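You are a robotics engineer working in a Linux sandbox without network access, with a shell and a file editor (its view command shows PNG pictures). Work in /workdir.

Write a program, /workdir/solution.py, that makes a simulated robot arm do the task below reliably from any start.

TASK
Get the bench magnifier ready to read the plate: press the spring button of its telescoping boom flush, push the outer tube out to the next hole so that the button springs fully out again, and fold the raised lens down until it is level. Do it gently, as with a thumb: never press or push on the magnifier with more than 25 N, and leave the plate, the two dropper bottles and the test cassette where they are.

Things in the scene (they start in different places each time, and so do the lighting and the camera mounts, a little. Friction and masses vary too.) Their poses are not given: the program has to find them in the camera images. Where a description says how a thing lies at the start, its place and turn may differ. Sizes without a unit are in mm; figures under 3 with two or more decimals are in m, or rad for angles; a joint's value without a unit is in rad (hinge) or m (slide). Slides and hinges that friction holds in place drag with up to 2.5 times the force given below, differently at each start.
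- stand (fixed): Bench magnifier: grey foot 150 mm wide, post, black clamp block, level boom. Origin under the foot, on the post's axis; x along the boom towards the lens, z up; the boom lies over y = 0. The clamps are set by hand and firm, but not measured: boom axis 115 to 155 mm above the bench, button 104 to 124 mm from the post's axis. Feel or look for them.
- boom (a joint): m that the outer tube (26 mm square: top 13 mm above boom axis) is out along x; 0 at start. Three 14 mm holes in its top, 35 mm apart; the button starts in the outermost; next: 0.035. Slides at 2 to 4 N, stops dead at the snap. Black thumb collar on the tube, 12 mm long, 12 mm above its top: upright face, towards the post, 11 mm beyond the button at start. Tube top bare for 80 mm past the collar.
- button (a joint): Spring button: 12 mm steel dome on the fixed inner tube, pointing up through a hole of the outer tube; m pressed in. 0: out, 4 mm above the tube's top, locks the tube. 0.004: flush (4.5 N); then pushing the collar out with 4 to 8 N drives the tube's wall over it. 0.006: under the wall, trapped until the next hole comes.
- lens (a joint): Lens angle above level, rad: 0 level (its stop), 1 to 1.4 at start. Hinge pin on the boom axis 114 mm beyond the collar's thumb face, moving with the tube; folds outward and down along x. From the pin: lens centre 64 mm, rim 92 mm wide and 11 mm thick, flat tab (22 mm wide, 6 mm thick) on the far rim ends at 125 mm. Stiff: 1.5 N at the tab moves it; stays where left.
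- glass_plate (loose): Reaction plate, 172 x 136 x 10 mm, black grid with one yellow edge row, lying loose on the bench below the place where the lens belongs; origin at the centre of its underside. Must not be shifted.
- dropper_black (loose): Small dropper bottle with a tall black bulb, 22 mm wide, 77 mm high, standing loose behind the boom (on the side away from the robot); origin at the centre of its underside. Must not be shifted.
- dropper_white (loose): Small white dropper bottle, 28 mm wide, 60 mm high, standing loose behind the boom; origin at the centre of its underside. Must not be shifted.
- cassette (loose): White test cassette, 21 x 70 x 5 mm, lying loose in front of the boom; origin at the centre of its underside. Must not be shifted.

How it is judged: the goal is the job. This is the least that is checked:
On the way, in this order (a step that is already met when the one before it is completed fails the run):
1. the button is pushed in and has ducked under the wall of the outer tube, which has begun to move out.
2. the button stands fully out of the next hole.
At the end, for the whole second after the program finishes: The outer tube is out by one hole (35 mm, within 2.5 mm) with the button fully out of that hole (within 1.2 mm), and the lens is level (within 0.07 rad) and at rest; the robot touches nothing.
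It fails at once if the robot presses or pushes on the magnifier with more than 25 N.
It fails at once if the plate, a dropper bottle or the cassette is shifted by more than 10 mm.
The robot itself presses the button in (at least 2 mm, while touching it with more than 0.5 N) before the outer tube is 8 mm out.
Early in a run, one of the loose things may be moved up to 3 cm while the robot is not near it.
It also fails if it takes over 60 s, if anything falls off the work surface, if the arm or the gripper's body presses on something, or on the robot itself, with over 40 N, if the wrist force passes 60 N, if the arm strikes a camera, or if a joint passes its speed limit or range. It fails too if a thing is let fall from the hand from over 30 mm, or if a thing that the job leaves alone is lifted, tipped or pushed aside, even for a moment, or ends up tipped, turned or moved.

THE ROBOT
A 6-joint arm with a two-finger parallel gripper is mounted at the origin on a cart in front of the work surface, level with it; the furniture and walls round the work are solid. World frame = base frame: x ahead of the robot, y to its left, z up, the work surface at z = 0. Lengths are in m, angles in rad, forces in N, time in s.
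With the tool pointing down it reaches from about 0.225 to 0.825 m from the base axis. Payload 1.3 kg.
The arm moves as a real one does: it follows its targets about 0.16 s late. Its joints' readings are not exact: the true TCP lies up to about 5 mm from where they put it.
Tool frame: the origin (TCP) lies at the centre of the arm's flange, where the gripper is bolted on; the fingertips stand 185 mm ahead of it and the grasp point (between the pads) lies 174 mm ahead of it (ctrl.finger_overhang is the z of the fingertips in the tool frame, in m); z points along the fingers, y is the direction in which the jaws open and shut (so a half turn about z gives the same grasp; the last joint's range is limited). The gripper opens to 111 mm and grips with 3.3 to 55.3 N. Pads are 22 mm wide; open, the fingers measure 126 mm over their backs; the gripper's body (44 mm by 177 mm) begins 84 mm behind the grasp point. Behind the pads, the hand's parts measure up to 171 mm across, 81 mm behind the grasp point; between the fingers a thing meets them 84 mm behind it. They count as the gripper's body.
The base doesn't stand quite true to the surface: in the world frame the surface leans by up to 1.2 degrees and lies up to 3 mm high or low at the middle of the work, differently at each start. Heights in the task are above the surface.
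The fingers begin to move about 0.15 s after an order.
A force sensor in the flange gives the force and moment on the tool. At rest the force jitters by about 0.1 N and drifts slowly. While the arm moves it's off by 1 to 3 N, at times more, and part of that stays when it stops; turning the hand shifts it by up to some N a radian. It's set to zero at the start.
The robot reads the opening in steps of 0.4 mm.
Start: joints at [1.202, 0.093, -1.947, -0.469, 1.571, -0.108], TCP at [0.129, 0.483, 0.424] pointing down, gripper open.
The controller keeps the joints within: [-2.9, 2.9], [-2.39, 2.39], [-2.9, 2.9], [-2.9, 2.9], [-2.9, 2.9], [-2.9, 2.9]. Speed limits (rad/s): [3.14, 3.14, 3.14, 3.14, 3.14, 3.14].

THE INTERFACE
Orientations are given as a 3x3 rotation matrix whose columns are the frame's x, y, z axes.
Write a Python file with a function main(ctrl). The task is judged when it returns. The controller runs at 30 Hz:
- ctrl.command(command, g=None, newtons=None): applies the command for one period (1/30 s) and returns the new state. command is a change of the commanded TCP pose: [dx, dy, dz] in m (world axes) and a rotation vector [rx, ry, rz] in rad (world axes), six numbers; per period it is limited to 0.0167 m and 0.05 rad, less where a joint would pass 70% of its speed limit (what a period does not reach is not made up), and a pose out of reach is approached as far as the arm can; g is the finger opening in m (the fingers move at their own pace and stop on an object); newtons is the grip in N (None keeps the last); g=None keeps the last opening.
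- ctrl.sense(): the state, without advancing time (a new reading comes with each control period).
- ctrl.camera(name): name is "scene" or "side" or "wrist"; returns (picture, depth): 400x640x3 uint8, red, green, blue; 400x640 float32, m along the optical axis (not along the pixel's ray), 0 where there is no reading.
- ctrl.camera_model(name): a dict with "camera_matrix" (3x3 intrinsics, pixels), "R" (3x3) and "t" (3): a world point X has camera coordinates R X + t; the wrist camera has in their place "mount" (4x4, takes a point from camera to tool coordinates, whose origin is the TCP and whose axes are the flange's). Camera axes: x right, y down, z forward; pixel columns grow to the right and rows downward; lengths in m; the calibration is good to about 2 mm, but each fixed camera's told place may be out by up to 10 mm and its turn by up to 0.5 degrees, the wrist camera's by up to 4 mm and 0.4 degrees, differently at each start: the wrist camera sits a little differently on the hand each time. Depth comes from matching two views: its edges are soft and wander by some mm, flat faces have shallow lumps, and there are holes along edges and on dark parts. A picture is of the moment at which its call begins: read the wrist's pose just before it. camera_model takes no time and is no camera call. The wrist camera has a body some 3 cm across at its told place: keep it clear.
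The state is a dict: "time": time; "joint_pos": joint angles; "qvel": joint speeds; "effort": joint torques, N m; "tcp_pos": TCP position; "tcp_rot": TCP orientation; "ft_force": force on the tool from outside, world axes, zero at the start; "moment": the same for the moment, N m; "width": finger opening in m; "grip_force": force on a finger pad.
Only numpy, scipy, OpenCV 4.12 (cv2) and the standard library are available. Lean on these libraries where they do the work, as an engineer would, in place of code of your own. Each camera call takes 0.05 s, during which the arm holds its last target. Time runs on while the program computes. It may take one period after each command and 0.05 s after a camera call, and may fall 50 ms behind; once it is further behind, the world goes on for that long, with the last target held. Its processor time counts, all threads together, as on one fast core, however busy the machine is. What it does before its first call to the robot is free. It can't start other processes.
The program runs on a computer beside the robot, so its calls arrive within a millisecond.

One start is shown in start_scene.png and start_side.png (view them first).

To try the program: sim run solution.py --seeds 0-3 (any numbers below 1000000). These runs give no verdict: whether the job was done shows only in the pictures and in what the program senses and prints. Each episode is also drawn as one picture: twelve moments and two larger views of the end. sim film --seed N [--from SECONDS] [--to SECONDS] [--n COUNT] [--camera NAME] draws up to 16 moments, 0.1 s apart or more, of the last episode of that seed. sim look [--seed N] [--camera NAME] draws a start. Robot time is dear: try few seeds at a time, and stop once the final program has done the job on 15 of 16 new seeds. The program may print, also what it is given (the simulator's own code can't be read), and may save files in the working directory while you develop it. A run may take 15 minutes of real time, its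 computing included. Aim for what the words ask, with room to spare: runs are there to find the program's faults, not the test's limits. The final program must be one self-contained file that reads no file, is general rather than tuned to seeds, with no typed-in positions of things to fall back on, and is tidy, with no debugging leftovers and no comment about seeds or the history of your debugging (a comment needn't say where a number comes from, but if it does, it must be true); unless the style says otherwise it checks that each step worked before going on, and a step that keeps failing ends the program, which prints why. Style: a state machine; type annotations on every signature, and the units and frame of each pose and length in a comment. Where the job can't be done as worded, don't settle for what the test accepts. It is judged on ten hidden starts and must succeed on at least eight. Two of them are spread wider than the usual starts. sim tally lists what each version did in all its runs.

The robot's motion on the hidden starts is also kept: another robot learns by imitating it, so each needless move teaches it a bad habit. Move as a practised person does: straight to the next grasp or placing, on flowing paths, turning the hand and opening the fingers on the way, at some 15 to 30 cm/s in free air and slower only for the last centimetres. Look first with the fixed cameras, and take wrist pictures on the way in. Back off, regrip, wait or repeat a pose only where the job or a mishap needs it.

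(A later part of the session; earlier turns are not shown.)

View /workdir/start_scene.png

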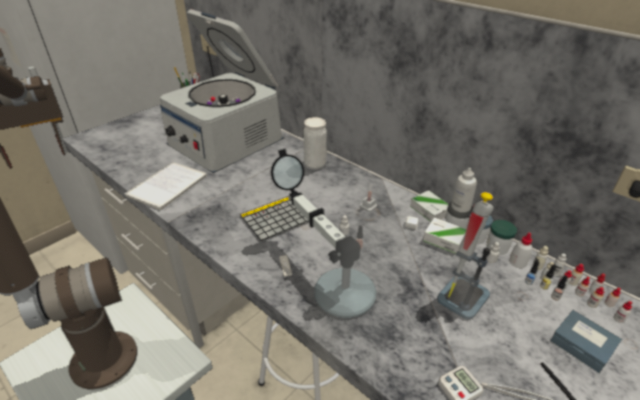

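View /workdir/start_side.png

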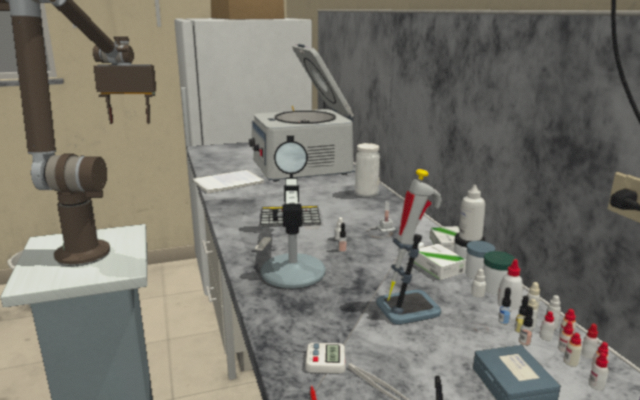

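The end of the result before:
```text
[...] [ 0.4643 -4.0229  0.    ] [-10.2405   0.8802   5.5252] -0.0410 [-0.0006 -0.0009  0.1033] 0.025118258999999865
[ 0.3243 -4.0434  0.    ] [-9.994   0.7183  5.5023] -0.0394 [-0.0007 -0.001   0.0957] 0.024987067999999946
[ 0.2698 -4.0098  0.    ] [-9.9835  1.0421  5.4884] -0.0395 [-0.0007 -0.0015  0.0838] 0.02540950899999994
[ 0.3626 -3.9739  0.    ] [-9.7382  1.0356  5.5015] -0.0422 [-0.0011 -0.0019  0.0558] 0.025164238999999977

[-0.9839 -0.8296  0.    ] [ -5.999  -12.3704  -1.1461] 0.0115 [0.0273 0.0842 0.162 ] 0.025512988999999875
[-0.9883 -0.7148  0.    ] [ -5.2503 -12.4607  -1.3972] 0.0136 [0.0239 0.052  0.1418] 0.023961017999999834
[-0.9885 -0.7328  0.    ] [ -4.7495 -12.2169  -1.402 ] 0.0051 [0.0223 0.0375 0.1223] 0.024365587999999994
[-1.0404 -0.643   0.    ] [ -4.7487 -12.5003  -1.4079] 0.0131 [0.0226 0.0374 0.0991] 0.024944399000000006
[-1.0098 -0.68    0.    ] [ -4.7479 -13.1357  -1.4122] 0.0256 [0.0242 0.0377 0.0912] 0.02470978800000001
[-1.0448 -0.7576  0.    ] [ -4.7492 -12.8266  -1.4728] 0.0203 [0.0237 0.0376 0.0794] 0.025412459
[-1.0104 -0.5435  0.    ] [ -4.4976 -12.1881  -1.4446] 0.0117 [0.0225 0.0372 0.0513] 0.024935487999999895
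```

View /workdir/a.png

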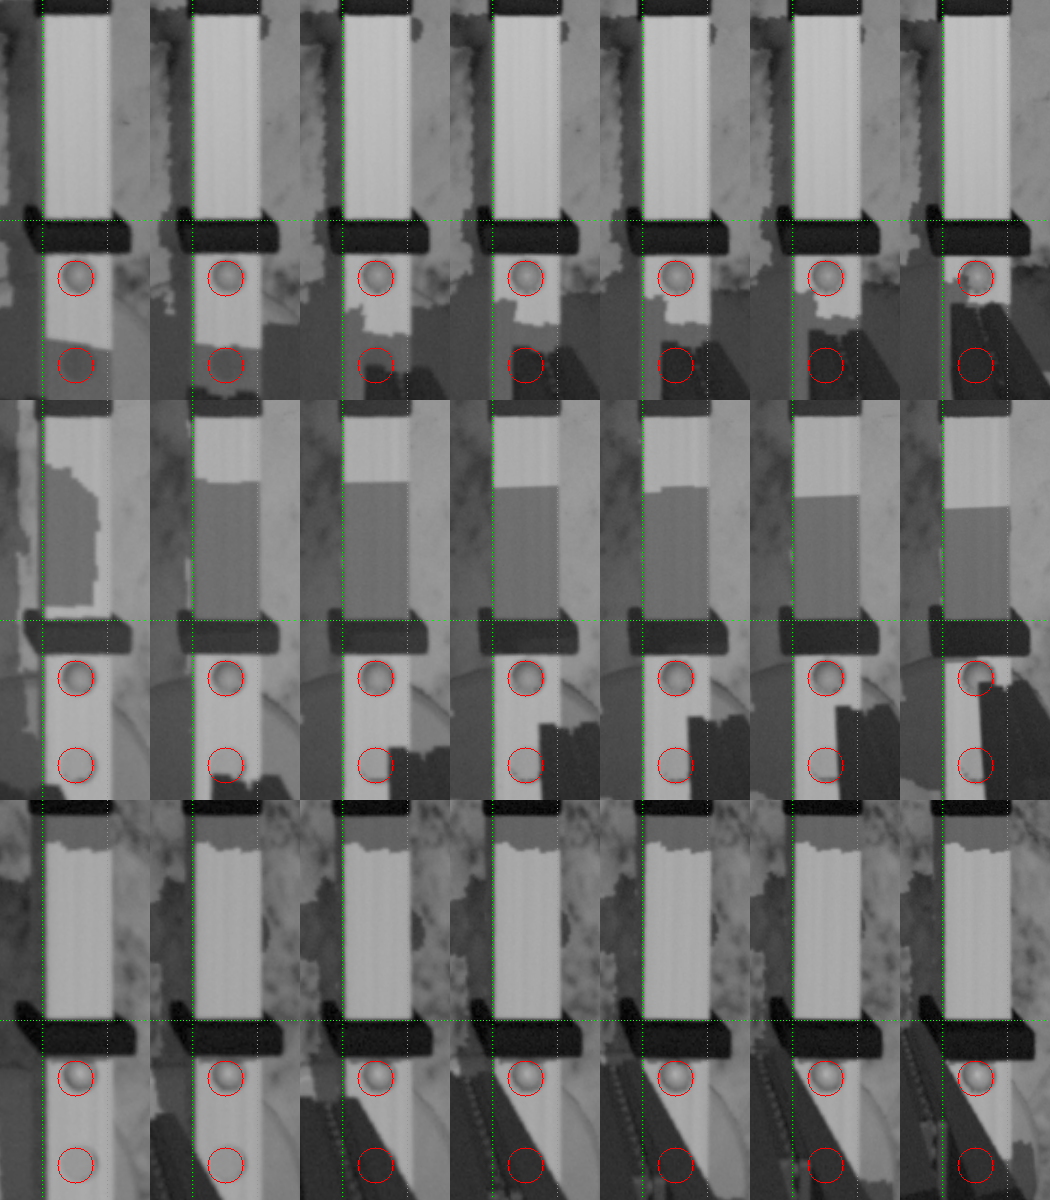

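```bash
cd /workdir; cat > arm.py <<'E'


# -------------------------------------------------------------------------------------- motion

class Thumb:
    """The shut fingers, steered by their tip. All places are of that tip, in m, world."""

    def __init__(self, ctrl: Any) -> None:
        self.ctrl = ctrl
        self.reach = np.array([0.0, 0.0, ctrl.finger_overhang])  # m, tool: flange to tip
        self.state = ctrl.sense()
        self.target, self.turn = self.tip(), self.rotation()     # the pose last asked for
        self.history = [(self.time(), self.target, self.turn)]
        self.force_zero = np.zeros(3)                            # N, world
        self.forces = [self.state["ft_force"]]

    def time(self) -> float:
        return self.state["time"]

    def tip(self) -> Array:
        return self.state["tcp_pos"] + self.state["tcp_rot"] @ self.reach

    def rotation(self) -> Rotation:
        return Rotation.from_matrix(self.state["tcp_rot"])

    def force(self) -> Array:
        """Force on the tool since the last tare (N, world)."""
        return self.state["ft_force"] - self.force_zero

    def tare(self) -> None:
        self.force_zero = np.mean(self.forces[-8:], axis=0)

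    def tracking_error(self) -> tuple[Array, Array]:
        """What the arm lacks of the pose asked for one lag ago: m and rotation vector, world."""
        times, places, turns = zip(*self.history[-12:])
        then = self.time() - ARM_LAG
        errors = np.array([np.append(place - self.tip(), (turn * self.rotation().inv()).as_rotvec())
                           for place, turn in zip(places, turns)])
        error = np.array([np.interp(then, times, column) for column in errors.T])
        return error[:3], error[3:]

    def step(self, target: Array, turn: Rotation, trim: float = 0.0) -> None:
        """Ask for a pose (world) for one period; trim is the rate (1/s) of taking out drift."""
        drift, twist = (trim * PERIOD * error for error in self.tracking_error())
        spin = clip_length((turn * self.turn.inv()).as_rotvec(), MAX_TURN)
        shift = clip_length(target - self.target, MAX_STEP)
        turn = Rotation.from_rotvec(spin) * self.turn
        swing = (Rotation.from_rotvec(twist) * turn).apply(self.reach) - self.turn.apply(self.reach)
        self.state = self.ctrl.command(np.append(shift + drift - swing, spin + twist), g=0.0, newtons=GRIP)
        self.target, self.turn = self.target + shift, turn
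        self.history.append((self.time(), self.target, self.turn))
        self.forces.append(self.state["ft_force"])

    def look(self, name: str) -> View:
        """A picture; the wrist camera's place is corrected by the fingers that it sees."""
        model, state = self.ctrl.camera_model(name), self.ctrl.sense()
        picture, depth = self.ctrl.camera(name)
        if "mount" not in model:
            return View(picture, depth, model["camera_matrix"], model["R"].T, -model["R"].T @ model["t"])
        view = View(picture, depth, model["camera_matrix"], model["mount"][:3, :3], model["mount"][:3, 3])
        origin = view.origin - mount_error(view.cloud(), self.reach[2])
        return replace(view, axes=state["tcp_rot"] @ view.axes,
                       origin=state["tcp_pos"] + state["tcp_rot"] @ origin)


def clip_length(vector: Array, limit: float) -> Array:
    return vector * min(1.0, limit / max(np.linalg.norm(vector), 1e-12))


def smooth(share: float) -> float:
    """Ease from 0 to 1 as share goes from 0 to 1."""
    share = min(max(share, 0.0), 1.0)
    return share * share * (3 - 2 * share)


def bezier(controls: list[Array]) -> Array:
    """Points (m) along the Bezier curve of the control points (m)."""
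    return BPoly(np.array(controls)[:, None], [0, 1])(np.linspace(0, 1, 200))


def glide(path: Array, start_speed: float, end_speed: float, top_speed: float = FREE_SPEED) -> Array:
    """One point per period along a path (m), speeding up and slowing down gently (m/s)."""
    lengths = np.append(0, np.cumsum(np.linalg.norm(np.diff(path, axis=0), axis=1)))
    done, speed = [0.0], start_speed
    while done[-1] < lengths[-1]:
        braking = np.sqrt(end_speed ** 2 + 2 * BRAKING * (lengths[-1] - done[-1]))
        speed = min(top_speed, speed + ACCELERATION * PERIOD, braking)
        done.append(done[-1] + speed * PERIOD)
    return np.column_stack([np.interp(done[1:], lengths, column) for column in path.T])
E
sed -i 's|^ACCELERATION = 0.6 .*|ACCELERATION = 0.6       # m/s^2\nBRAKING = 0.2            # m/s^2|' head.py
cat > ex2.py <<'E'

def main(ctrl):
    np.set_printoptions(precision=1,suppress=True,linewidth=200)
    th=Thumb(ctrl)
    b0=b=locate_from_afar([th.look('scene'),th.look('side')])
    th.state=ctrl.sense()
    end=np.array([-.0135,0,.014])
    st=b.to_boom(th.target)
    pts=glide(b.to_world(bezier([st,np.array([.0,np.sign(st[1])*.12,.17]),end+[0,0,.19],end])),0,.01)
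    R0=th.turn;shots=[.12,.085,.055];off=np.zeros(3);Rg=b.hand_rotation()
    for i,p in enumerate(pts):
        loc=b0.to_boom(p)
        off+=.2*(b.to_world(end)-b0.to_world(end)-off)
        Rg=Rotation.from_rotvec(.2*(b.hand_rotation()*Rg.inv()).as_rotvec())*Rg
        th.step(p+off,Rotation.from_rotvec(smooth(i/len(pts)/.62)*(Rg*R0.inv()).as_rotvec())*R0,2.)
        if shots and np.linalg.norm(loc[:2]-end[:2])<.07 and loc[2]<shots[0]:
            shots.pop(0);b=refine_from_wrist(th.look('wrist'),b);print('shot',th.time(),b0.to_boom(b.origin)*1e3,b.to_boom(th.tip())*1e3)
        if i%6==0:print('%.2f'%th.time(),b.to_boom(th.tip())*1e3,*[e*1e3 for e in th.tracking_error()],th.force()@b.axes)
    def lg(n):print(n,'%.2f'%th.time(),b.to_boom(th.target)*1e3,b.to_boom(th.tip())*1e3,th.force()@b.axes,(th.rotation()*b.hand_rotation().inv()).as_rotvec()@b.axes*1e3)
    F=lambda:th.force()@b.axes
    def mv(v,trim=0):th.step(th.target+b.axes@np.array(v)*PERIOD,th.turn,trim)
    for i in range(10):mv([0,0,-.008],2.);lg('f')
    th.tare()
    for i in range(100):
        mv([0,0,-.008]);lg('d')
        if F()[2]>8:break
    for i in range(12):mv([0,0,0]);lg('h')
    for i in range(200):
        mv([.01,0,np.clip((F()[2]-7)*.001,-.01,.01)]);lg('p')
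        if F()[0]<-15 or np.linalg.norm(F())>19:break
    for i in range(6):mv([-.02,0,.02]);lg('r')
    for i in range(20):mv([0,0,.08])
    for i in range(8):mv([0,0,0])
    cv2.imwrite('/workdir/w.png',th.look('wrist').picture[...,::-1])
E
cat head.py arm.py ex2.py > x.py; sim run x.py --seeds 1
```

```text
seed 1: ran (15.74 s, 0.07 s of it while the program computed)
  peaks (forces smoothed over 0.04 s; joint_speed as a share of its limit): {'wrist_N': 22.14, 'joint_speed': 0.82}
  printed:
    0.21 [546.9 425.   68.6] [0.3 0.2 0.7] [ 1.7 -0.9 -0.1] [ 0.1 -0.1 -1. ]
    0.41 [544.4 421.6  71.3] [-1.8  0.2 -1.6] [-2.8  2.5 -0.9] [ 0.8  0.6 -0.6]
    0.61 [525.7 408.5  81.6] [-3.5 -1.7 -8.1] [-20.2  11.   -1.5] [ 1.4 -0.  -1. ]
    0.81 [485.1 386.   87.9] [-2.7 -2.  -6.7] [-16.2   9.4  -0.3] [ 0.3  0.1 -0.5]
    1.01 [437.4 359.5  94.5] [-1.3 -2.1 -4.3] [-10.5   5.9   0.5] [-0.3  0.6 -0.3]
    1.21 [389.3 332.  101.8] [-0.4 -1.4 -2.5] [-6.9  2.8  0.2] [ 0.8 -0.4 -1.9]
    1.41 [341.7 303.4 109.8] [-0.1 -0.9 -1.3] [-4.4  1.6 -1.1] [ 1.  -1.3 -1.2]
    1.61 [294.5 274.3 117.3] [ 0.5 -0.3  0.1] [-1.8  0.1 -2.8] [ 3.2  0.2 -1.9]
    1.81 [247.4 246.3 121.4] [3.3 0.8 4.8] [ 2.6 -8.9 -3.9] [ 2.3 -0.2 -0.2]
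    2.01 [202.5 214.3 133.8] [2.7 0.2 0.7] [-0.4  1.  -3. ] [ 1.  -1.  -1.4]
    2.21 [158.3 180.6 142.3] [ 1.9 -0.3 -0.3] [ 0.1  2.2 -1.4] [ 2.9 -2.2 -1.4]
    2.41 [114.9 145.7 148.2] [ 1.5 -0.7 -0.2] [-0.1 -0.3 -0.2] [ 1.  -1.1 -0.2]
    2.61 [ 72.6 109.3 150.4] [ 1.6 -0.6  0.3] [ 0.8 -3.9  0.3] [ 1.7 -0.8  0.5]
    2.81 [ 31.5  70.4 146.1] [1.6 1.1 0.4] [ 8.8 -3.8  0.2] [ 1.  -1.   0.8]
    shot 2.9417 [-10.2  -0.7   7.4] [ 16.5  47.9 128.4]
    3.06 [  4.4  32.9 114.1] [ 5.3  3.6 -0.6] [ 5.4 -7.3  8.8] [ 0.7 -0.7 -1.9]
    shot 3.1917 [-10.5  -1.1   7.2] [ -1.2  19.  101.8]
    3.31 [-8.2 10.  88.8] [ 0.2  1.  -3.6] [-2.7  1.8  0.1] [ 2.  -0.1 -2. ]
    shot 3.4417 [-10.   -1.6   7.2] [-13.7   1.7  77.5]
    3.56 [-13.5  -0.1  61.5] [-3.4  1.1 -4.8] [-3.4  7.2  2. ] [ 1.  -0.4 -1.8]
    3.76 [-15.   -2.   39.6] [-3.   1.9 -0.5] [0.1 3.5 5.5] [ 1.5 -1.4 -1.9]
    3.96 [-11.6  -2.   21.7] [-2.2 -1.8  0.8] [-3.9  0.6  1.6] [ 1.  -0.5 -1.8]
    f 4.09 [-13.5   0.   13.7] [-10.2  -1.7  15.3] [ 1.4 -1.3 -1.6] [ 0.  -4.3  0.4]
    f 4.12 [-13.5   0.   13.5] [-10.1  -1.6  14.5] [ 0.8 -1.2 -1.2] [-0.  -4.3  0.7]
    f 4.16 [-13.5   0.   13.2] [-10.   -1.5  13.9] [ 1.1 -1.2 -0.8] [-0.1 -4.3  0.8]
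    f 4.19 [-13.5   0.   12.9] [-10.   -1.5  13.5] [ 0.8 -1.1 -0.8] [-0.6 -4.2  1.3]
    f 4.22 [-13.5   0.   12.7] [-10.   -1.5  13.2] [ 0.8 -1.3 -1.1] [-1.  -4.   1.5]
    f 4.26 [-13.5   0.   12.4] [-10.   -1.5  12.9] [ 0.6 -1.2 -0.7] [-1.1 -3.9  1.9]
    f 4.29 [-13.5   0.   12.1] [-10.   -1.4  12.6] [ 1.3 -1.  -0.6] [-1.2 -4.   2.2]
    f 4.33 [-13.5   0.   11.9] [-9.9 -1.3 12.3] [ 1.2 -0.9 -0.8] [-1.1 -4.   2.6]
    f 4.36 [-13.5   0.   11.6] [-9.9 -1.2 12.1] [ 1.4 -1.  -0.8] [-1.2 -3.9  2.8]
    f 4.39 [-13.5   0.   11.3] [-10.1  -1.1  11.8] [ 1.1 -0.6 -0.8] [-1.  -3.3  3.1]
    d 4.42 [-13.5   0.   11.1] [-10.1  -1.   11.5] [-0.5  0.2  0. ] [-0.9 -3.   3.4]
    d 4.46 [-13.5   0.   10.8] [-10.1  -0.9  11.3] [-0.3  0.2  0.1] [-0.7 -2.9  3.6]
    d 4.49 [-13.5   0.   10.5] [-10.2  -0.9  11. ] [ 0.   0.  -0.1] [-0.7 -2.5  3.8]
    d 4.53 [-13.5   0.   10.3] [-10.2  -0.8  10.8] [-0.  -0.4 -0.2] [-0.6 -2.3  3.9]
    d 4.56 [-13.5   0.   10. ] [-10.3  -0.8  10.5] [ 0.  -0.1 -0.1] [-0.5 -2.2  4. ]
    d 4.59 [-13.5   0.    9.7] [-10.3  -0.8  10.3] [-0.1  0.  -0.1] [-0.5 -2.1  4.1]
    d 4.62 [-13.5   0.    9.5] [-10.3  -0.8   9.9] [-0.2 -0.2  0.2] [-0.4 -2.   4.1]
    d 4.66 [-13.5   0.    9.2] [-10.3  -0.7   9.7] [-0.3 -0.1 -0. ] [-0.3 -2.   4.2]
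    d 4.69 [-13.5   0.    8.9] [-10.3  -0.7   9.4] [-0.3 -0.  -0. ] [-0.2 -1.9  4.1]
    d 4.72 [-13.5   0.    8.7] [-10.3  -0.7   9.1] [ 0.  -0.   0.1] [-0.2 -1.9  4.1]
    d 4.76 [-13.5   0.    8.4] [-10.4  -0.7   8.8] [-0.  -0.2  0.3] [-0.2 -1.9  4.1]
    d 4.79 [-13.5   0.    8.1] [-10.3  -0.7   8.5] [0.2 0.  0.4] [-0.1 -1.8  4.2]
    d 4.83 [-13.5   0.    7.9] [-10.4  -0.7   8.3] [ 0.6 -0.3  0.3] [-0.3 -2.   4. ]
    d 4.86 [-13.5   0.    7.6] [-10.6  -0.6   8. ] [ 0.2 -0.4  0.6] [-0.1 -2.   3.7]
    d 4.89 [-13.5   0.    7.3] [-10.9  -0.6   7.7] [-0.1 -0.3  0.5] [-0.1 -1.8  3.2]
    d 4.92 [-13.5   0.    7.1] [-11.   -0.6   7.5] [-0.1  0.1  0.2] [-0.2 -1.9  2.9]
    d 4.96 [-13.5   0.    6.8] [-11.2  -0.6   7.2] [-0.4  0.2  0.2] [-0.1 -1.9  2.7]
    d 4.99 [-13.5   0.    6.5] [-11.3  -0.5   6.9] [-0.5  0.   0.4] [-0.1 -1.9  2.5]
    d 5.03 [-13.5   0.    6.3] [-11.4  -0.5   6.7] [-0.2 -0.2  0.3] [-0.1 -2.   2.2]
    d 5.06 [-13.5   0.    6. ] [-11.6  -0.5   6.4] [0.1 0.1 0.5] [-0.1 -1.9  2. ]
    d 5.09 [-13.5   0.    5.7] [-11.6  -0.5   6.2] [0.1 0.1 0.5] [-0.2 -1.9  1.8]
    d 5.12 [-13.5   0.    5.5] [-11.7  -0.5   5.9] [ 0.1 -0.4  0.7] [-0.1 -1.9  1.7]
    d 5.16 [-13.5   0.    5.2] [-11.7  -0.5   5.6] [ 0.1 -0.2  0.7] [-0.1 -2.   1.6]
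    d 5.19 [-13.5   0.    4.9] [-11.8  -0.5   5.3] [ 0.2 -0.1  1. ] [-0.1 -1.9  1.5]
    d 5.22 [-13.5   0.    4.7] [-11.8  -0.5   5. ] [ 0.6 -0.3  0.6] [-0.1 -1.9  1.4]
    d 5.26 [-13.5   0.    4.4] [-11.9  -0.4   4.8] [ 0.7 -0.1  0.3] [ 0.  -1.8  1.5]
    d 5.29 [-13.5   0.    4.1] [-11.9  -0.5   4.5] [0.3 0.1 0.4] [-0.1 -1.8  1.3]
    d 5.33 [-13.5   0.    3.9] [-12.   -0.4   4.2] [0.4 0.1 0.7] [ 0.  -1.7  1.3]
    d 5.36 [-13.5   0.    3.6] [-12.   -0.4   4. ] [ 0.1 -0.1  0.5] [ 0.  -1.7  1.3]
    d 5.39 [-13.5   0.    3.3] [-12.   -0.5   3.8] [0.2 0.  0.3] [-0.2 -1.7  1.3]
    d 5.42 [-13.5   0.    3.1] [-12.   -0.4   3.5] [-0.  -0.1  0.3] [ 0.  -1.8  1.3]
    d 5.46 [-13.5   0.    2.8] [-12.   -0.4   3.2] [-0.1 -0.   0.5] [-0.  -1.7  1.2]
    d 5.49 [-13.5   0.    2.5] [-12.   -0.5   3. ] [ 0.  -0.1  0.7] [-0.2 -1.7  1.3]
    d 5.53 [-13.5   0.    2.3] [-12.   -0.6   2.9] [0.1 0.1 1.4] [-0.6 -1.7  1.3]
    d 5.56 [-13.5   0.    2. ] [-12.   -0.7   2.9] [0.2 0.3 1.7] [-1.1 -1.5  1.4]
    d 5.59 [-13.5   0.    1.7] [-12.   -0.7   2.6] [0.4 1.  2.1] [-1.2 -1.5  1.4]
    d 5.62 [-13.5   0.    1.5] [-12.   -0.8   2.6] [0.4 1.5 2.4] [-1.6 -1.4  1.4]
    d 5.66 [-13.5   0.    1.2] [-12.   -0.8   2.4] [0.4 1.6 2.5] [-1.7 -1.4  1.4]
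    d 5.69 [-13.5   0.    0.9] [-12.   -0.8   2.1] [0.2 1.5 2.5] [-1.6 -1.5  1.4]
    d 5.72 [-13.5   0.    0.7] [-12.   -0.8   1.8] [0.3 1.5 2.7] [-1.6 -1.5  1.4]
    d 5.76 [-13.5   0.    0.4] [-12.   -0.8   1.5] [0.3 1.5 2.9] [-1.7 -1.4  1.4]
    d 5.79 [-13.5   0.    0.1] [-12.   -0.8   1.3] [0.1 1.5 3. ] [-1.7 -1.5  1.4]
    d 5.83 [-13.5   0.   -0.1] [-12.   -0.8   1. ] [-0.1  1.4  3.2] [-1.7 -1.5  1.3]
    d 5.86 [-13.5   0.   -0.4] [-12.   -0.8   0.7] [-0.1  1.5  3.2] [-1.8 -1.4  1.4]
    d 5.89 [-13.5   0.   -0.7] [-12.   -0.8   0.5] [0.3 1.8 3.1] [-1.7 -1.4  1.4]
    d 5.92 [-13.5   0.   -0.9] [-12.   -0.8   0.2] [0.6 2.  3.3] [-1.8 -1.4  1.4]
    d 5.96 [-13.5   0.   -1.2] [-12.   -0.8  -0. ] [0.4 2.1 3.5] [-1.8 -1.3  1.4]
    d 5.99 [-13.5   0.   -1.5] [-12.   -0.9  -0.3] [0.3 3.2 5. ] [-1.9 -1.3  1.3]
    d 6.03 [-13.5   0.   -1.7] [-12.1  -0.9  -0.4] [0.5 2.9 4.9] [-2.3 -1.2  1.2]
    d 6.06 [-13.5   0.   -2. ] [-12.   -1.   -0.4] [0.5 3.2 5.8] [-2.6 -1.   1. ]
    d 6.09 [-13.5   0.   -2.3] [-12.   -1.   -0.5] [1.  3.9 7. ] [-2.9 -0.7  0.1]
    d 6.12 [-13.5   0.   -2.5] [-12.   -1.1  -0.6] [1.  4.4 7.4] [-3.2 -0.5 -2.4]
    d 6.16 [-13.5   0.   -2.8] [-12.   -1.1  -0.6] [0.9 4.9 7.9] [-3.5 -0.2 -3.4]
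    d 6.19 [-13.5   0.   -3.1] [-12.   -1.2  -0.7] [1.1 5.7 8.6] [-3.8  0.1 -3.6]
    h 6.22 [-13.5   0.   -3.1] [-12.   -1.2  -0.7] [1.4 6.2 9.5] [-4.2  0.3 -5.4]
    h 6.26 [-13.5   0.   -3.1] [-12.   -1.2  -0.8] [1.4 6.7 9.9] [-4.4  0.7 -6.8]
    h 6.29 [-13.5   0.   -3.1] [-12.   -1.3  -0.8] [ 1.3  7.  10.2] [-4.7  1.1 -6.7]
    h 6.33 [-13.5   0.   -3.1] [-12.   -1.3  -0.8] [ 1.2  7.3 10.3] [-4.8  1.4 -7.1]
    h 6.36 [-13.5   0.   -3.1] [-12.   -1.3  -0.8] [ 1.3  7.4 10.5] [-5.   1.5 -7.6]
    h 6.39 [-13.5   0.   -3.1] [-12.   -1.3  -0.8] [ 1.2  7.7 10.8] [-5.   1.5 -8. ]
    h 6.42 [-13.5   0.   -3.1] [-12.   -1.3  -0.8] [ 1.3  7.4 10.9] [-5.2  1.5 -8.1]
    h 6.46 [-13.5   0.   -3.1] [-12.   -1.3  -0.8] [ 1.2  7.8 10.8] [-5.2  1.6 -8.2]
    h 6.49 [-13.5   0.   -3.1] [-12.   -1.3  -0.8] [ 1.2  7.7 10.6] [-5.3  1.6 -8.1]
    h 6.53 [-13.5   0.   -3.1] [-12.   -1.3  -0.8] [ 1.   7.4 10.7] [-5.3  1.6 -8.2]
    h 6.56 [-13.5   0.   -3.1] [-12.   -1.3  -0.8] [ 1.   7.4 10.8] [-5.2  1.6 -8.1]
    h 6.59 [-13.5   0.   -3.1] [-12.   -1.3  -0.8] [ 1.2  7.5 10.7] [-5.3  1.6 -8.2]
    p 6.62 [-13.2   0.   -3. ] [-12.   -1.3  -0.9] [ 1.5  7.5 10.9] [-5.2  1.6 -8.3]
    p 6.66 [-12.8   0.   -2.8] [-12.   -1.3  -0.9] [ 1.2  7.6 10.7] [-5.2  1.6 -8.2]
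    p 6.69 [-12.5   0.   -2.7] [-12.   -1.3  -0.8] [ 1.3  7.5 11. ] [-5.3  1.6 -8.2]
    p 6.72 [-12.2   0.   -2.6] [-12.   -1.3  -0.8] [ 1.1  7.5 11. ] [-5.2  1.6 -8.2]
    p 6.76 [-11.8   0.   -2.4] [-12.   -1.3  -0.9] [ 1.3  7.6 10.9] [-5.1  1.5 -8.2]
    p 6.79 [-11.5   0.   -2.3] [-12.   -1.3  -0.8] [ 1.2  7.3 10.8] [-5.3  1.6 -8.2]
    p 6.83 [-11.2   0.   -2.2] [-12.   -1.3  -0.8] [ 1.3  7.5 11.1] [-5.2  1.6 -8.2]
    p 6.86 [-10.8   0.   -2. ] [-12.   -1.3  -0.8] [ 1.5  7.4 10.8] [-5.2  1.6 -8.7]
    p 6.89 [-10.5   0.   -1.9] [-12.   -1.3  -0.8] [ 1.1  7.4 10.8] [-5.3  1.6 -9.2]
    p 6.92 [-10.2   0.   -1.8] [-12.   -1.4  -0.8] [ 1.3  7.3 10.8] [-5.4  1.6 -9.8]
    p 6.96 [-9.8  0.  -1.7] [-12.   -1.4  -0.8] [ 1.4  7.2 10.9] [ -5.4   1.6 -10.3]
    p 6.99 [-9.5  0.  -1.5] [-12.   -1.4  -0.8] [ 1.3  6.9 10.8] [ -5.4   1.6 -10.8]
    p 7.03 [-9.2  0.  -1.4] [-12.   -1.3  -0.9] [ 1.   7.  10.9] [ -5.2   1.9 -11.2]
    p 7.06 [-8.8  0.  -1.3] [-12.   -1.3  -0.8] [ 0.7  6.7 10.5] [ -5.1   2.8 -11.4]
    p 7.09 [-8.5  0.  -1.2] [-12.   -1.3  -0.8] [ 0.5  6.6 10.5] [ -5.    3.4 -11.8]
    p 7.12 [-8.2  0.  -1. ] [-12.   -1.3  -0.8] [ 0.5  6.8 10.8] [ -5.1   3.4 -12.2]
    p 7.16 [-7.8  0.  -0.9] [-12.   -1.3  -0.9] [ 0.7  6.8 10.3] [ -5.    2.9 -13. ]
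    p 7.19 [-7.5  0.  -0.8] [-12.   -1.4  -0.8] [ 0.3  6.9 10.4] [ -5.    3.4 -13.2]
    p 7.22 [-7.2  0.  -0.7] [-12.   -1.3  -0.8] [-0.3  6.5 10.2] [ -4.8   4.9 -12.5]
    p 7.26 [-6.8  0.  -0.6] [-12.   -1.3  -0.8] [-0.4  6.6 10.2] [ -4.7   5.3 -12.4]
    p 7.29 [-6.5  0.  -0.5] [-12.   -1.3  -0.9] [-0.9  6.2 10.3] [ -4.2   5.9 -12.1]
    p 7.33 [-6.2  0.  -0.4] [-12.   -1.3  -0.8] [-1.   6.1 10.3] [ -4.1   6.8 -10.8]
    p 7.36 [-5.8  0.  -0.3] [-12.   -1.3  -0.8] [-1.3  6.1 10.4] [ -4.    7.5 -10.9]
    p 7.39 [-5.5  0.  -0.1] [-12.   -1.2  -0.8] [-1.6  5.7 10.1] [ -3.7   8.  -10.3]
    p 7.42 [-5.2  0.  -0. ] [-12.   -1.2  -0.9] [-1.7  5.7 10. ] [-3.4  8.7 -9.8]
    p 7.46 [-4.8  0.   0.1] [-12.   -1.2  -0.9] [-1.9  5.4 10.2] [-3.2  9.3 -9.6]
    p 7.49 [-4.5  0.   0.2] [-12.   -1.2  -0.8] [-1.9  5.3 10. ] [-3.2 10.  -8.9]
    p 7.53 [-4.2  0.   0.3] [-12.   -1.2  -0.8] [-2.1  5.3  9.8] [-2.9 10.6 -9. ]
    p 7.56 [-3.8  0.   0.4] [-12.   -1.2  -0.8] [-2.5  4.9  9.8] [-2.8 11.3 -8.6]
    p 7.59 [-3.5  0.   0.5] [-12.   -1.1  -0.8] [-2.6  4.7  9.7] [-2.6 11.9 -8.3]
    p 7.62 [-3.2  0.   0.5] [-11.9  -1.1  -0.8] [-2.6  4.4  9.5] [-2.4 12.4 -8.1]
    p 7.66 [-2.8  0.   0.6] [-11.9  -1.1  -0.8] [-3.2  4.4  9.8] [-2.2 13.1 -7.3]
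    p 7.69 [-2.5  0.   0.7] [-11.9  -1.1  -0.8] [-3.3  3.9  9.4] [-2.  13.6 -7.4]
    p 7.72 [-2.2  0.   0.8] [-11.9  -1.1  -0.9] [-3.5  3.5  9.6] [-1.7 14.2 -7.6]
    p 7.76 [-1.8  0.   0.9] [-11.8  -1.1  -0.8] [-3.9  3.3  9.7] [-1.6 14.9 -7.6]
    p 7.79 [-1.5  0.   1. ] [-11.8  -1.1  -0.8] [-4.   3.3  9.6] [-1.5 15.5 -7.9]
    p 7.83 [-1.2  0.   1.1] [-11.8  -1.1  -0.8] [-3.8  3.1  9.7] [-1.3 16.1 -8.1]
    p 7.86 [-0.8  0.   1.2] [-11.7  -1.1  -0.9] [-4.4  2.8  9.3] [-1.1 16.6 -8.4]
    p 7.89 [-0.5  0.   1.2] [-11.7  -1.   -0.9] [-4.7  2.6  9.2] [-0.9 17.3 -8.6]
    p 7.92 [-0.2  0.   1.3] [-11.7  -1.   -0.8] [-5.   2.7  9.1] [-0.8 17.9 -8.8]
    p 7.96 [0.2 0.  1.4] [-11.7  -1.   -0.8] [-5.2  2.2  9. ] [-0.7 18.4 -9. ]
    p 7.99 [0.5 0.  1.4] [-11.6  -1.   -0.8] [-5.3  1.9  9.4] [-0.5 18.9 -9.3]
    p 8.03 [0.8 0.  1.5] [-11.6  -1.   -0.8] [-5.4  2.   9. ] [-0.4 19.6 -9.6]
    p 8.06 [1.2 0.  1.6] [-11.4  -1.   -0.9] [-5.2  2.3  9.2] [-0.2 19.7 -9.9]
    p 8.09 [1.5 0.  1.7] [-11.2  -1.   -0.9] [-5.5  2.   9.3] [ -0.1  19.7 -10.1]
    p 8.12 [1.8 0.  1.7] [-10.9  -1.   -0.9] [-5.4  1.7  9.2] [ -0.1  19.5 -10.3]
    p 8.16 [2.2 0.  1.8] [-10.5  -1.   -0.9] [-5.   1.6  9.2] [ -0.   19.3 -10.3]
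    p 8.19 [2.5 0.  1.9] [-10.2  -1.   -0.9] [-4.9  2.1  9.2] [  0.3  19.4 -10.4]
    p 8.22 [2.8 0.  2. ] [-9.8 -1.  -0.9] [-5.1  2.   8.6] [  0.4  19.2 -10.4]
    p 8.26 [3.2 0.  2. ] [-9.6 -0.9 -0.9] [-5.5  1.9  7.9] [  0.6  19.5 -10.6]
    p 8.29 [3.5 0.  2. ] [-9.4 -0.9 -0.8] [-5.7  1.8  8.1] [  0.6  19.8 -10.8]
    p 8.32 [3.8 0.  2.1] [-9.3 -0.9 -0.8] [-5.9  1.4  7.7] [  0.8  20.1 -11.1]
    p 8.36 [4.2 0.  2.1] [-9.1 -0.9 -0.8] [-6.5  1.3  7.3] [  0.8  20.5 -11.5]
    p 8.39 [4.5 0.  2.1] [-9.1 -0.9 -0.8] [-6.5  1.1  7.4] [  1.1  21.1 -11.7]
    p 8.43 [4.8 0.  2.1] [-8.9 -0.9 -0.8] [-6.6  1.2  7. ] [  1.2  21.5 -11.9]
    p 8.46 [5.2 0.  2.1] [-8.8 -0.9 -0.8] [-6.7  1.1  6.8] [  1.3  22.  -12.3]
    p 8.49 [5.5 0.  2.1] [-8.7 -0.9 -0.8] [-6.6  0.8  6.8] [  1.2  22.2 -12.7]
    p 8.53 [5.8 0.  2.1] [-8.4 -0.9 -0.8] [-6.4  1.2  6.4] [  1.3  21.9 -18.3]
    p 8.56 [6.2 0.  2.1] [-7.9 -1.  -0.8] [-6.3  1.2  6.6] [  1.1  21.5 -26.7]
    p 8.59 [6.5 0.  2.1] [-7.6 -1.  -0.8] [-6.5  1.   6.4] [  1.1  21.7 -27.6]
    p 8.62 [6.8 0.  2.1] [-7.2 -1.  -0.8] [-6.2  0.8  6.6] [  1.1  21.3 -27.8]
    p 8.66 [7.2 0.  2. ] [-6.8 -1.  -0.8] [-6.5  1.3  6.3] [  1.2  21.3 -27.6]
    p 8.69 [7.5 0.  2. ] [-6.4 -1.1 -0.8] [-6.6  1.1  6.3] [  1.   21.1 -27.6]
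    p 8.72 [7.8 0.  2. ] [-6.  -1.1 -0.8] [-6.2  0.9  6.2] [  1.   20.9 -27.4]
    p 8.76 [8.2 0.  2. ] [-5.6 -1.2 -0.8] [-6.1  0.7  6.3] [  0.9  20.7 -27.4]
    p 8.79 [8.5 0.  1.9] [-5.2 -1.2 -0.8] [-5.8  0.7  6.3] [  1.   20.7 -27.3]
    p 8.82 [8.8 0.  1.9] [-4.8 -1.3 -0.8] [-6.4  1.   6.4] [  1.   20.5 -27.2]
    p 8.86 [9.2 0.  1.9] [-4.7 -1.3 -0.8] [-6.6  1.   6.5] [  1.   21.5 -27.1]
    p 8.89 [9.5 0.  1.9] [-4.6 -1.3 -0.8] [-7.   0.9  6.5] [  1.1  22.1 -27.2]
    p 8.93 [9.8 0.  1.9] [-4.6 -1.3 -0.8] [-7.   1.2  6.3] [  1.3  22.5 -27.5]
    p 8.96 [10.2  0.   1.8] [-4.5 -1.3 -0.8] [-7.2  1.1  6.1] [  1.3  23.2 -27.7]
    p 8.99 [10.5  0.   1.8] [-4.5 -1.3 -0.8] [-7.3  0.9  6. ] [  1.4  23.9 -28. ]
    p 9.03 [10.8  0.   1.8] [-4.5 -1.3 -0.8] [-7.8  0.7  5.9] [  1.4  24.5 -27.9]
    p 9.06 [11.2  0.   1.7] [-4.4 -1.3 -0.8] [-7.9  0.6  5.9] [  1.6  25.1 -27.3]
    p 9.09 [11.5  0.   1.7] [-4.5 -1.3 -0.7] [-8.2  0.6  5.9] [  1.6  25.8 -27.3]
    p 9.12 [11.8  0.   1.7] [-4.4 -1.3 -0.7] [-8.3  0.8  6. ] [  1.7  26.4 -26.8]
    p 9.16 [12.2  0.   1.6] [-4.4 -1.3 -0.7] [-8.7  0.4  6.2] [  1.8  27.1 -26.6]
    p 9.19 [12.5  0.   1.6] [-4.4 -1.3 -0.7] [-8.8  0.2  6.2] [  1.9  27.7 -26. ]
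    p 9.22 [12.8  0.   1.6] [-4.3 -1.3 -0.8] [-8.7 -0.3  6. ] [  2.1  28.2 -21.7]
    p 9.26 [13.2  0.   1.5] [-4.3 -1.4 -0.7] [-8.6 -0.2  5.7] [  2.   28.8 -14.2]
    p 9.29 [13.5  0.   1.5] [-4.3 -1.3 -0.7] [-8.5  0.1  5.3] [  2.2  29.5 -15. ]
    p 9.32 [13.8  0.   1.5] [-4.2 -1.3 -0.7] [-9.   0.   5.3] [  2.3  30.1 -15.6]
    p 9.36 [14.2  0.   1.4] [-4.3 -1.3 -0.7] [-9.4 -0.1  5.2] [  2.2  30.8 -15.8]
    p 9.39 [14.5  0.   1.3] [-4.2 -1.3 -0.7] [-9.5 -0.   5. ] [  2.4  31.5 -16.1]
    p 9.43 [14.8  0.   1.3] [-4.2 -1.3 -0.7] [-9.7 -0.   4.9] [  2.5  32.1 -16.3]
    p 9.46 [15.2  0.   1.2] [-4.2 -1.3 -0.6] [-10.1  -0.3   4.8] [  2.5  32.8 -16.5]
    p 9.49 [15.5  0.   1.1] [-4.2 -1.3 -0.7] [-10.2  -0.4   4.9] [  2.7  33.4 -16.6]
    p 9.53 [15.8  0.   1.1] [-4.2 -1.3 -0.6] [-10.6  -0.3   5. ] [  2.8  34.1 -17. ]
    p 9.56 [16.2  0.   1. ] [-4.2 -1.3 -0.6] [-10.6  -0.6   5.2] [  2.9  34.8 -17.2]
    p 9.59 [16.5  0.   0.9] [-4.2 -1.3 -0.6] [-10.7  -0.5   5.1] [  2.9  35.4 -17.5]
    p 9.62 [16.8  0.   0.9] [-4.1 -1.3 -0.6] [-11.1  -0.4   5.3] [  2.9  36.1 -17.6]
    p 9.66 [17.2  0.   0.8] [-4.1 -1.3 -0.6] [-11.4  -0.1   5.2] [  2.9  36.8 -17.9]
    p 9.69 [17.5  0.   0.7] [-4.1 -1.3 -0.6] [-11.3  -0.8   5.3] [  2.7  37.5 -18.1]
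    p 9.72 [17.8  0.   0.7] [-4.1 -1.3 -0.6] [-11.7  -0.7   5.4] [  2.6  38.2 -18.3]
    p 9.76 [18.2  0.   0.6] [-4.1 -1.3 -0.6] [-11.8  -0.4   5.6] [  2.7  38.9 -18.6]
    p 9.79 [18.5  0.   0.6] [-4.1 -1.3 -0.6] [-12.2  -0.3   5.6] [  2.5  39.6 -18.9]
    p 9.82 [18.8  0.   0.5] [-4.1 -1.3 -0.6] [-12.3  -0.3   5.6] [  2.4  40.4 -19.2]
    p 9.86 [19.2  0.   0.5] [-4.1 -1.3 -0.6] [-12.5  -0.2   5.4] [  2.3  41.  -19.4]
    p 9.89 [19.5  0.   0.4] [-4.  -1.3 -0.6] [-12.8  -0.4   5.4] [  2.4  41.7 -19.6]
    p 9.93 [19.8  0.   0.4] [-4.  -1.3 -0.6] [-12.9  -0.    5.4] [  2.3  42.4 -20. ]
    p 9.96 [20.2  0.   0.3] [-4.  -1.3 -0.6] [-13.3  -0.1   5.3] [  2.3  43.1 -20.2]
    p 9.99 [20.5  0.   0.3] [-4.  -1.3 -0.6] [-13.9   0.2   5.1] [  2.3  43.7 -20.4]
    p 10.03 [20.8  0.   0.2] [-2.3 -1.4 -0.7] [-11.4   0.3   6.2] [  1.6  37.2 -20.7]
    p 10.06 [21.2  0.   0.2] [ 1.7 -1.5 -1.1] [-6.5  1.9  8.9] [  1.   27.1 -18.9]
    p 10.09 [21.5  0.   0.3] [ 6.6 -1.7 -1.4] [-3.1  3.6  9.6] [  0.5  18.  -18.8]
    p 10.12 [21.8  0.   0.3] [10.3 -1.9 -1.4] [-1.2  4.4 11. ] [ -0.4  11.6 -26.7]
    p 10.16 [22.2  0.   0.5] [12.  -1.8 -1.4] [-1.9  4.9 10.5] [ -0.4  10.6 -24.9]
    p 10.19 [22.5  0.   0.6] [13.  -1.8 -1.4] [-1.1  4.2 10.4] [ -0.4  10.  -24.4]
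    p 10.22 [22.8  0.   0.7] [13.5 -1.8 -1.4] [-2.3  4.4  9.4] [ -0.3  11.1 -23.5]
    p 10.26 [23.2  0.   0.8] [13.9 -1.8 -1.4] [-2.7  4.2  9.3] [ -0.1  12.1 -23.1]
    p 10.29 [23.5  0.   0.9] [14.1 -1.8 -1.4] [-3.2  3.9  9. ] [ -0.   12.6 -23. ]
    p 10.32 [23.8  0.   0.9] [14.2 -1.7 -1.4] [-3.6  4.1  9. ] [  0.1  13.5 -23. ]
    p 10.36 [24.2  0.   1. ] [14.3 -1.7 -1.3] [-3.8  4.   8.6] [  0.1  14.3 -23. ]
    p 10.39 [24.5  0.   1. ] [14.4 -1.7 -1.4] [-4.1  4.   8.3] [  0.3  14.7 -23.2]
    p 10.43 [24.8  0.   1.1] [14.4 -1.7 -1.4] [-4.3  3.8  8.4] [  0.4  15.4 -23.3]
    p 10.46 [25.2  0.   1.1] [14.4 -1.7 -1.3] [-4.4  3.6  8.2] [  0.4  16.1 -23.2]
    p 10.49 [25.5  0.   1.2] [14.4 -1.7 -1.3] [-4.7  3.4  8. ] [  0.4  16.7 -22.6]
    p 10.53 [25.8  0.   1.2] [14.5 -1.7 -1.3] [-4.8  3.5  7.9] [  0.5  17.2 -22.2]
    p 10.56 [26.2  0.   1.2] [14.5 -1.7 -1.3] [-5.1  3.3  7.5] [  0.6  17.8 -21.9]
    p 10.59 [26.5  0.   1.3] [14.5 -1.7 -1.3] [-5.3  3.1  7.4] [  0.6  18.4 -21.7]
    p 10.62 [26.8  0.   1.3] [14.8 -1.7 -1.3] [-5.4  2.9  7.1] [  0.6  17.6 -21.7]
    p 10.66 [27.2  0.   1.3] [15.3 -1.7 -1.3] [-4.8  3.8  7.8] [  0.6  17.4 -21.5]
    p 10.69 [27.5  0.   1.3] [15.7 -1.7 -1.3] [-5.4  3.9  7.5] [  0.8  17.7 -21.3]
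    p 10.72 [27.8  0.   1.3] [16.4 -1.7 -1.3] [-4.6  3.7  7.3] [  0.5  16.1 -22. ]
    p 10.76 [28.2  0.   1.3] [17.  -1.7 -1.3] [-4.   4.1  7.1] [  0.6  15.9 -21.8]
    p 10.79 [28.5  0.   1.3] [17.8 -1.8 -1.3] [-3.5  4.   7.9] [  0.5  15.1 -22.2]
    p 10.82 [28.8  0.   1.4] [18.4 -1.8 -1.3] [-2.7  4.2  7.9] [  0.6  14.4 -22.4]
    p 10.86 [29.2  0.   1.4] [19.1 -1.7 -1.4] [-2.7  3.8  7.8] [  0.8  14.2 -22.3]
    p 10.89 [29.5  0.   1.4] [19.9 -1.8 -1.4] [-2.4  3.8  6.9] [  0.8  12.9 -22.8]
    p 10.93 [29.8  0.   1.4] [20.5 -1.8 -1.4] [-2.8  4.   7.5] [  0.7  13.  -22.7]
    p 10.96 [30.2  0.   1.4] [21.4 -1.7 -1.4] [-2.1  4.4  8.7] [  0.6  11.1 -22.5]
    p 10.99 [30.5  0.   1.5] [22.2 -1.8 -1.4] [-2.1  3.8  8.2] [  0.6  10.8 -22.2]
    p 11.03 [30.8  0.   1.5] [22.4 -1.7 -1.4] [-2.3  3.7  7.6] [  0.7  11.8 -21.9]
    p 11.06 [31.2  0.   1.5] [22.6 -1.8 -1.4] [-2.3  3.9  7.6] [  0.6  11.2 -22.4]
    p 11.09 [31.5  0.   1.6] [22.7 -1.7 -1.4] [-2.9  3.9  7.4] [  0.8  12.1 -22.3]
    p 11.12 [31.8  0.   1.6] [23.  -1.7 -1.4] [-2.8  3.6  6.9] [  0.8  12.2 -22.4]
    p 11.16 [32.2  0.   1.6] [23.3 -1.7 -1.4] [-3.   3.7  6.9] [  0.8  12.1 -22.5]
    p 11.19 [32.5  0.   1.6] [23.5 -1.7 -1.4] [-3.   4.   7.4] [  0.9  12.4 -22.5]
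    p 11.22 [32.8  0.   1.6] [23.9 -1.7 -1.4] [-3.3  4.   7.2] [  1.   12.1 -22.5]
    p 11.26 [33.2  0.   1.6] [24.2 -1.7 -1.4] [-3.3  3.7  7.2] [  1.   12.3 -22.5]
    p 11.29 [33.5  0.   1.6] [24.6 -1.7 -1.4] [-3.5  3.7  7. ] [  1.1  12.1 -22.4]
    p 11.32 [33.8  0.   1.6] [24.9 -1.7 -1.4] [-3.1  3.7  7. ] [  1.1  12.2 -22.5]
    p 11.36 [34.2  0.   1.6] [25.2 -1.7 -1.5] [-3.1  3.5  7.1] [  1.2  12.1 -22.5]
    p 11.39 [34.5  0.   1.6] [25.5 -1.7 -1.4] [-3.1  3.3  6.9] [  1.2  12.1 -22.5]
    p 11.43 [34.8  0.   1.6] [25.9 -1.7 -1.4] [-3.2  3.5  6.9] [  1.2  12.2 -22.5]
    p 11.46 [35.2  0.   1.6] [26.2 -1.7 -1.4] [-3.3  3.7  7.2] [  1.3  12.2 -22.6]
    p 11.49 [35.5  0.   1.6] [26.5 -1.7 -1.5] [-3.4  3.6  6.9] [  1.4  12.2 -22.6]
    p 11.53 [35.8  0.   1.6] [26.8 -1.7 -1.5] [-3.4  3.7  6.9] [  1.4  12.2 -22.6]
    p 11.56 [36.2  0.   1.6] [27.2 -1.7 -1.5] [-3.2  3.9  7. ] [  1.4  12.2 -22.7]
    p 11.59 [36.5  0.   1.6] [27.5 -1.7 -1.5] [-3.1  4.1  7. ] [  1.5  12.2 -22.5]
    p 11.62 [36.8  0.   1.6] [27.8 -1.7 -1.5] [-3.3  3.8  6.9] [  1.4  12.2 -22.5]
    p 11.66 [37.2  0.   1.6] [28.2 -1.7 -1.5] [-3.5  3.6  7.1] [  1.3  12.1 -22.5]
    p 11.69 [37.5  0.   1.6] [28.3 -1.7 -1.5] [-3.8  3.6  6.6] [  1.5  13.2 -22.5]
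    p 11.72 [37.8  0.   1.6] [28.4 -1.6 -1.5] [-4.1  3.5  6.8] [  1.5  13.5 -22.6]
    p 11.76 [38.2  0.   1.6] [28.4 -1.7 -1.5] [-4.2  3.1  6.6] [  1.5  14.1 -22.8]
    p 11.79 [38.5  0.   1.6] [28.4 -1.6 -1.5] [-4.6  3.3  6.4] [  1.6  14.7 -23. ]
    p 11.82 [38.8  0.   1.5] [28.5 -1.7 -1.5] [-5.   3.3  6.4] [  1.6  15.2 -23.1]
    p 11.86 [39.2  0.   1.5] [28.5 -1.6 -1.5] [-5.2  3.3  6.6] [  1.8  15.7 -22.8]
    p 11.89 [39.5  0.   1.5] [28.5 -1.6 -1.5] [-5.3  2.9  6.4] [  1.7  16.4 -22.7]
    p 11.93 [39.8  0.   1.5] [28.5 -1.6 -1.6] [-5.6  2.9  6.4] [  1.9  16.9 -22.3]
    p 11.96 [40.2  0.   1.5] [28.5 -1.6 -1.5] [-5.8  2.9  6.6] [  1.9  17.5 -21.3]
    p 11.99 [40.5  0.   1.5] [28.5 -1.6 -1.5] [-6.3  2.5  6.4] [  1.9  18.2 -21.3]
    p 12.03 [40.8  0.   1.4] [28.6 -1.6 -1.5] [-6.5  1.9  6.1] [  1.9  18.6 -17.8]
    p 12.06 [41.2  0.   1.4] [28.6 -1.7 -1.5] [-6.2  2.3  6.9] [ 2.  19.  -8.8]
    p 12.09 [41.5  0.   1.4] [28.7 -1.7 -1.5] [-6.6  1.6  5.9] [  2.   19.7 -10.2]
    p 12.12 [41.8  0.   1.4] [28.7 -1.7 -1.5] [-6.8  1.6  5.9] [ 2.  20.2 -9.9]
    p 12.16 [42.2  0.   1.3] [28.7 -1.7 -1.5] [-6.8  1.5  6. ] [  2.   20.9 -10.3]
    p 12.19 [42.5  0.   1.3] [28.7 -1.6 -1.5] [-6.9  1.8  6. ] [  2.2  21.6 -10.5]
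    p 12.22 [42.8  0.   1.3] [28.7 -1.7 -1.5] [-7.2  1.8  6.2] [  2.2  22.3 -10.8]
    p 12.26 [43.2  0.   1.2] [28.7 -1.6 -1.5] [-7.2  1.8  6.1] [  2.3  22.9 -11.1]
    p 12.29 [43.5  0.   1.2] [28.7 -1.7 -1.5] [-7.6  1.7  6.3] [  2.3  23.7 -11.4]
    p 12.32 [43.8  0.   1.2] [28.7 -1.6 -1.5] [-7.9  1.5  6. ] [  2.4  24.3 -11.7]
    p 12.36 [44.2  0.   1.1] [28.7 -1.6 -1.4] [-8.   1.7  6. ] [  2.5  25.1 -12. ]
    p 12.39 [44.5  0.   1.1] [28.8 -1.7 -1.4] [-8.4  1.5  5.9] [  2.4  25.7 -12.2]
    p 12.43 [44.8  0.   1.1] [28.8 -1.6 -1.4] [-8.5  1.8  6.2] [  2.6  26.4 -12.5]
    p 12.46 [45.2  0.   1. ] [28.8 -1.6 -1.4] [-8.7  1.9  6.3] [  2.6  27.1 -12.8]
    p 12.49 [45.5  0.   1. ] [28.8 -1.6 -1.4] [-8.7  1.8  6.4] [  2.7  27.9 -13.1]
    p 12.53 [45.8  0.   1. ] [28.8 -1.6 -1.5] [-9.   1.8  6.3] [  2.9  28.5 -13.4]
    p 12.56 [46.2  0.   1. ] [28.8 -1.6 -1.4] [-9.2  1.5  6.2] [  2.9  29.2 -13.8]
    p 12.59 [46.5  0.   1. ] [28.8 -1.6 -1.4] [-8.8  1.6  6.3] [  2.9  29.9 -14. ]
    p 12.62 [46.8  0.   0.9] [28.8 -1.6 -1.4] [-9.2  1.7  6.2] [  3.   30.6 -14.4]
    p 12.66 [47.2  0.   0.9] [28.8 -1.6 -1.4] [-9.5  2.   6.3] [  3.1  31.4 -14.5]
    p 12.69 [47.5  0.   0.9] [28.9 -1.6 -1.4] [-9.5  1.9  6.5] [  3.   32.  -14.9]
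    p 12.72 [47.8  0.   0.9] [28.8 -1.6 -1.3] [-10.    1.9   6.2] [  3.   32.7 -15.2]
    p 12.76 [48.2  0.   0.8] [28.9 -1.5 -1.4] [-10.    2.    6.3] [  3.2  33.4 -15.4]
    p 12.79 [48.5  0.   0.8] [28.9 -1.5 -1.4] [-10.3   2.    6.1] [  3.2  34.1 -15.8]
    p 12.82 [48.8  0.   0.8] [28.9 -1.5 -1.4] [-10.4   1.5   6.2] [  3.1  34.8 -16.1]
    p 12.86 [49.2  0.   0.8] [28.9 -1.5 -1.4] [-10.7   1.5   6.2] [  3.2  35.5 -16.5]
    p 12.89 [49.5  0.   0.7] [28.9 -1.5 -1.3] [-11.    0.9   6. ] [  3.2  36.2 -16.8]
    p 12.93 [49.8  0.   0.7] [28.9 -1.5 -1.4] [-11.2   1.    6.2] [  3.3  36.8 -17. ]
    p 12.96 [50.2  0.   0.7] [28.9 -1.5 -1.4] [-11.3   0.9   6.2] [  3.3  37.6 -17.2]
    p 12.99 [50.5  0.   0.7] [28.9 -1.4 -1.4] [-11.7   0.7   6.1] [  3.4  38.3 -17.7]
    p 13.03 [50.8  0.   0.6] [28.9 -1.5 -1.3] [-11.9   1.1   6.3] [  3.3  38.9 -17.9]
    p 13.06 [51.2  0.   0.6] [28.9 -1.4 -1.3] [-12.1   1.    6.1] [  3.4  39.6 -18.1]
    p 13.09 [51.5  0.   0.6] [28.9 -1.4 -1.4] [-11.9   0.8   5.9] [  3.4  40.3 -18.5]
    p 13.12 [51.8  0.   0.5] [28.9 -1.4 -1.3] [-12.3   0.8   6.1] [  3.3  41.1 -18.8]
    p 13.16 [52.2  0.   0.5] [28.9 -1.5 -1.3] [-12.8   1.2   6. ] [  3.3  41.8 -19.1]
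    p 13.19 [52.5  0.   0.5] [29.  -1.4 -1.3] [-12.9   1.2   5.9] [  3.3  42.5 -19.3]
    p 13.22 [52.8  0.   0.4] [29.  -1.4 -1.3] [-13.1   1.    5.9] [  3.4  43.2 -19.6]
    p 13.26 [53.2  0.   0.4] [29.  -1.4 -1.3] [-13.    0.9   5.9] [  3.2  43.9 -20. ]
    r 13.29 [52.5  0.   1.1] [29.  -1.4 -1.3] [-13.2   0.9   6. ] [  3.3  44.6 -20.2]
    r 13.32 [51.8  0.   1.7] [29.  -1.4 -1.3] [-13.3   0.7   5.8] [  3.3  45.2 -20.4]
    r 13.36 [51.2  0.   2.4] [29.  -1.4 -1.3] [-13.6   0.8   6. ] [  3.3  45.4 -20.5]
    r 13.39 [50.5  0.   3.1] [29.  -1.4 -1.3] [-13.4   0.9   5.9] [  3.4  45.1 -20.5]
    r 13.43 [49.8  0.   3.7] [29.  -1.4 -1.3] [-13.5   0.6   5.8] [  3.3  45.4 -20.5]
    r 13.46 [49.2  0.   4.4] [29.  -1.4 -1.2] [-13.5   0.    5.5] [  3.3  45.2 -20.7]
seed 1 drawn, picture: /workdir/pics/film_10_1.png
1 run
```

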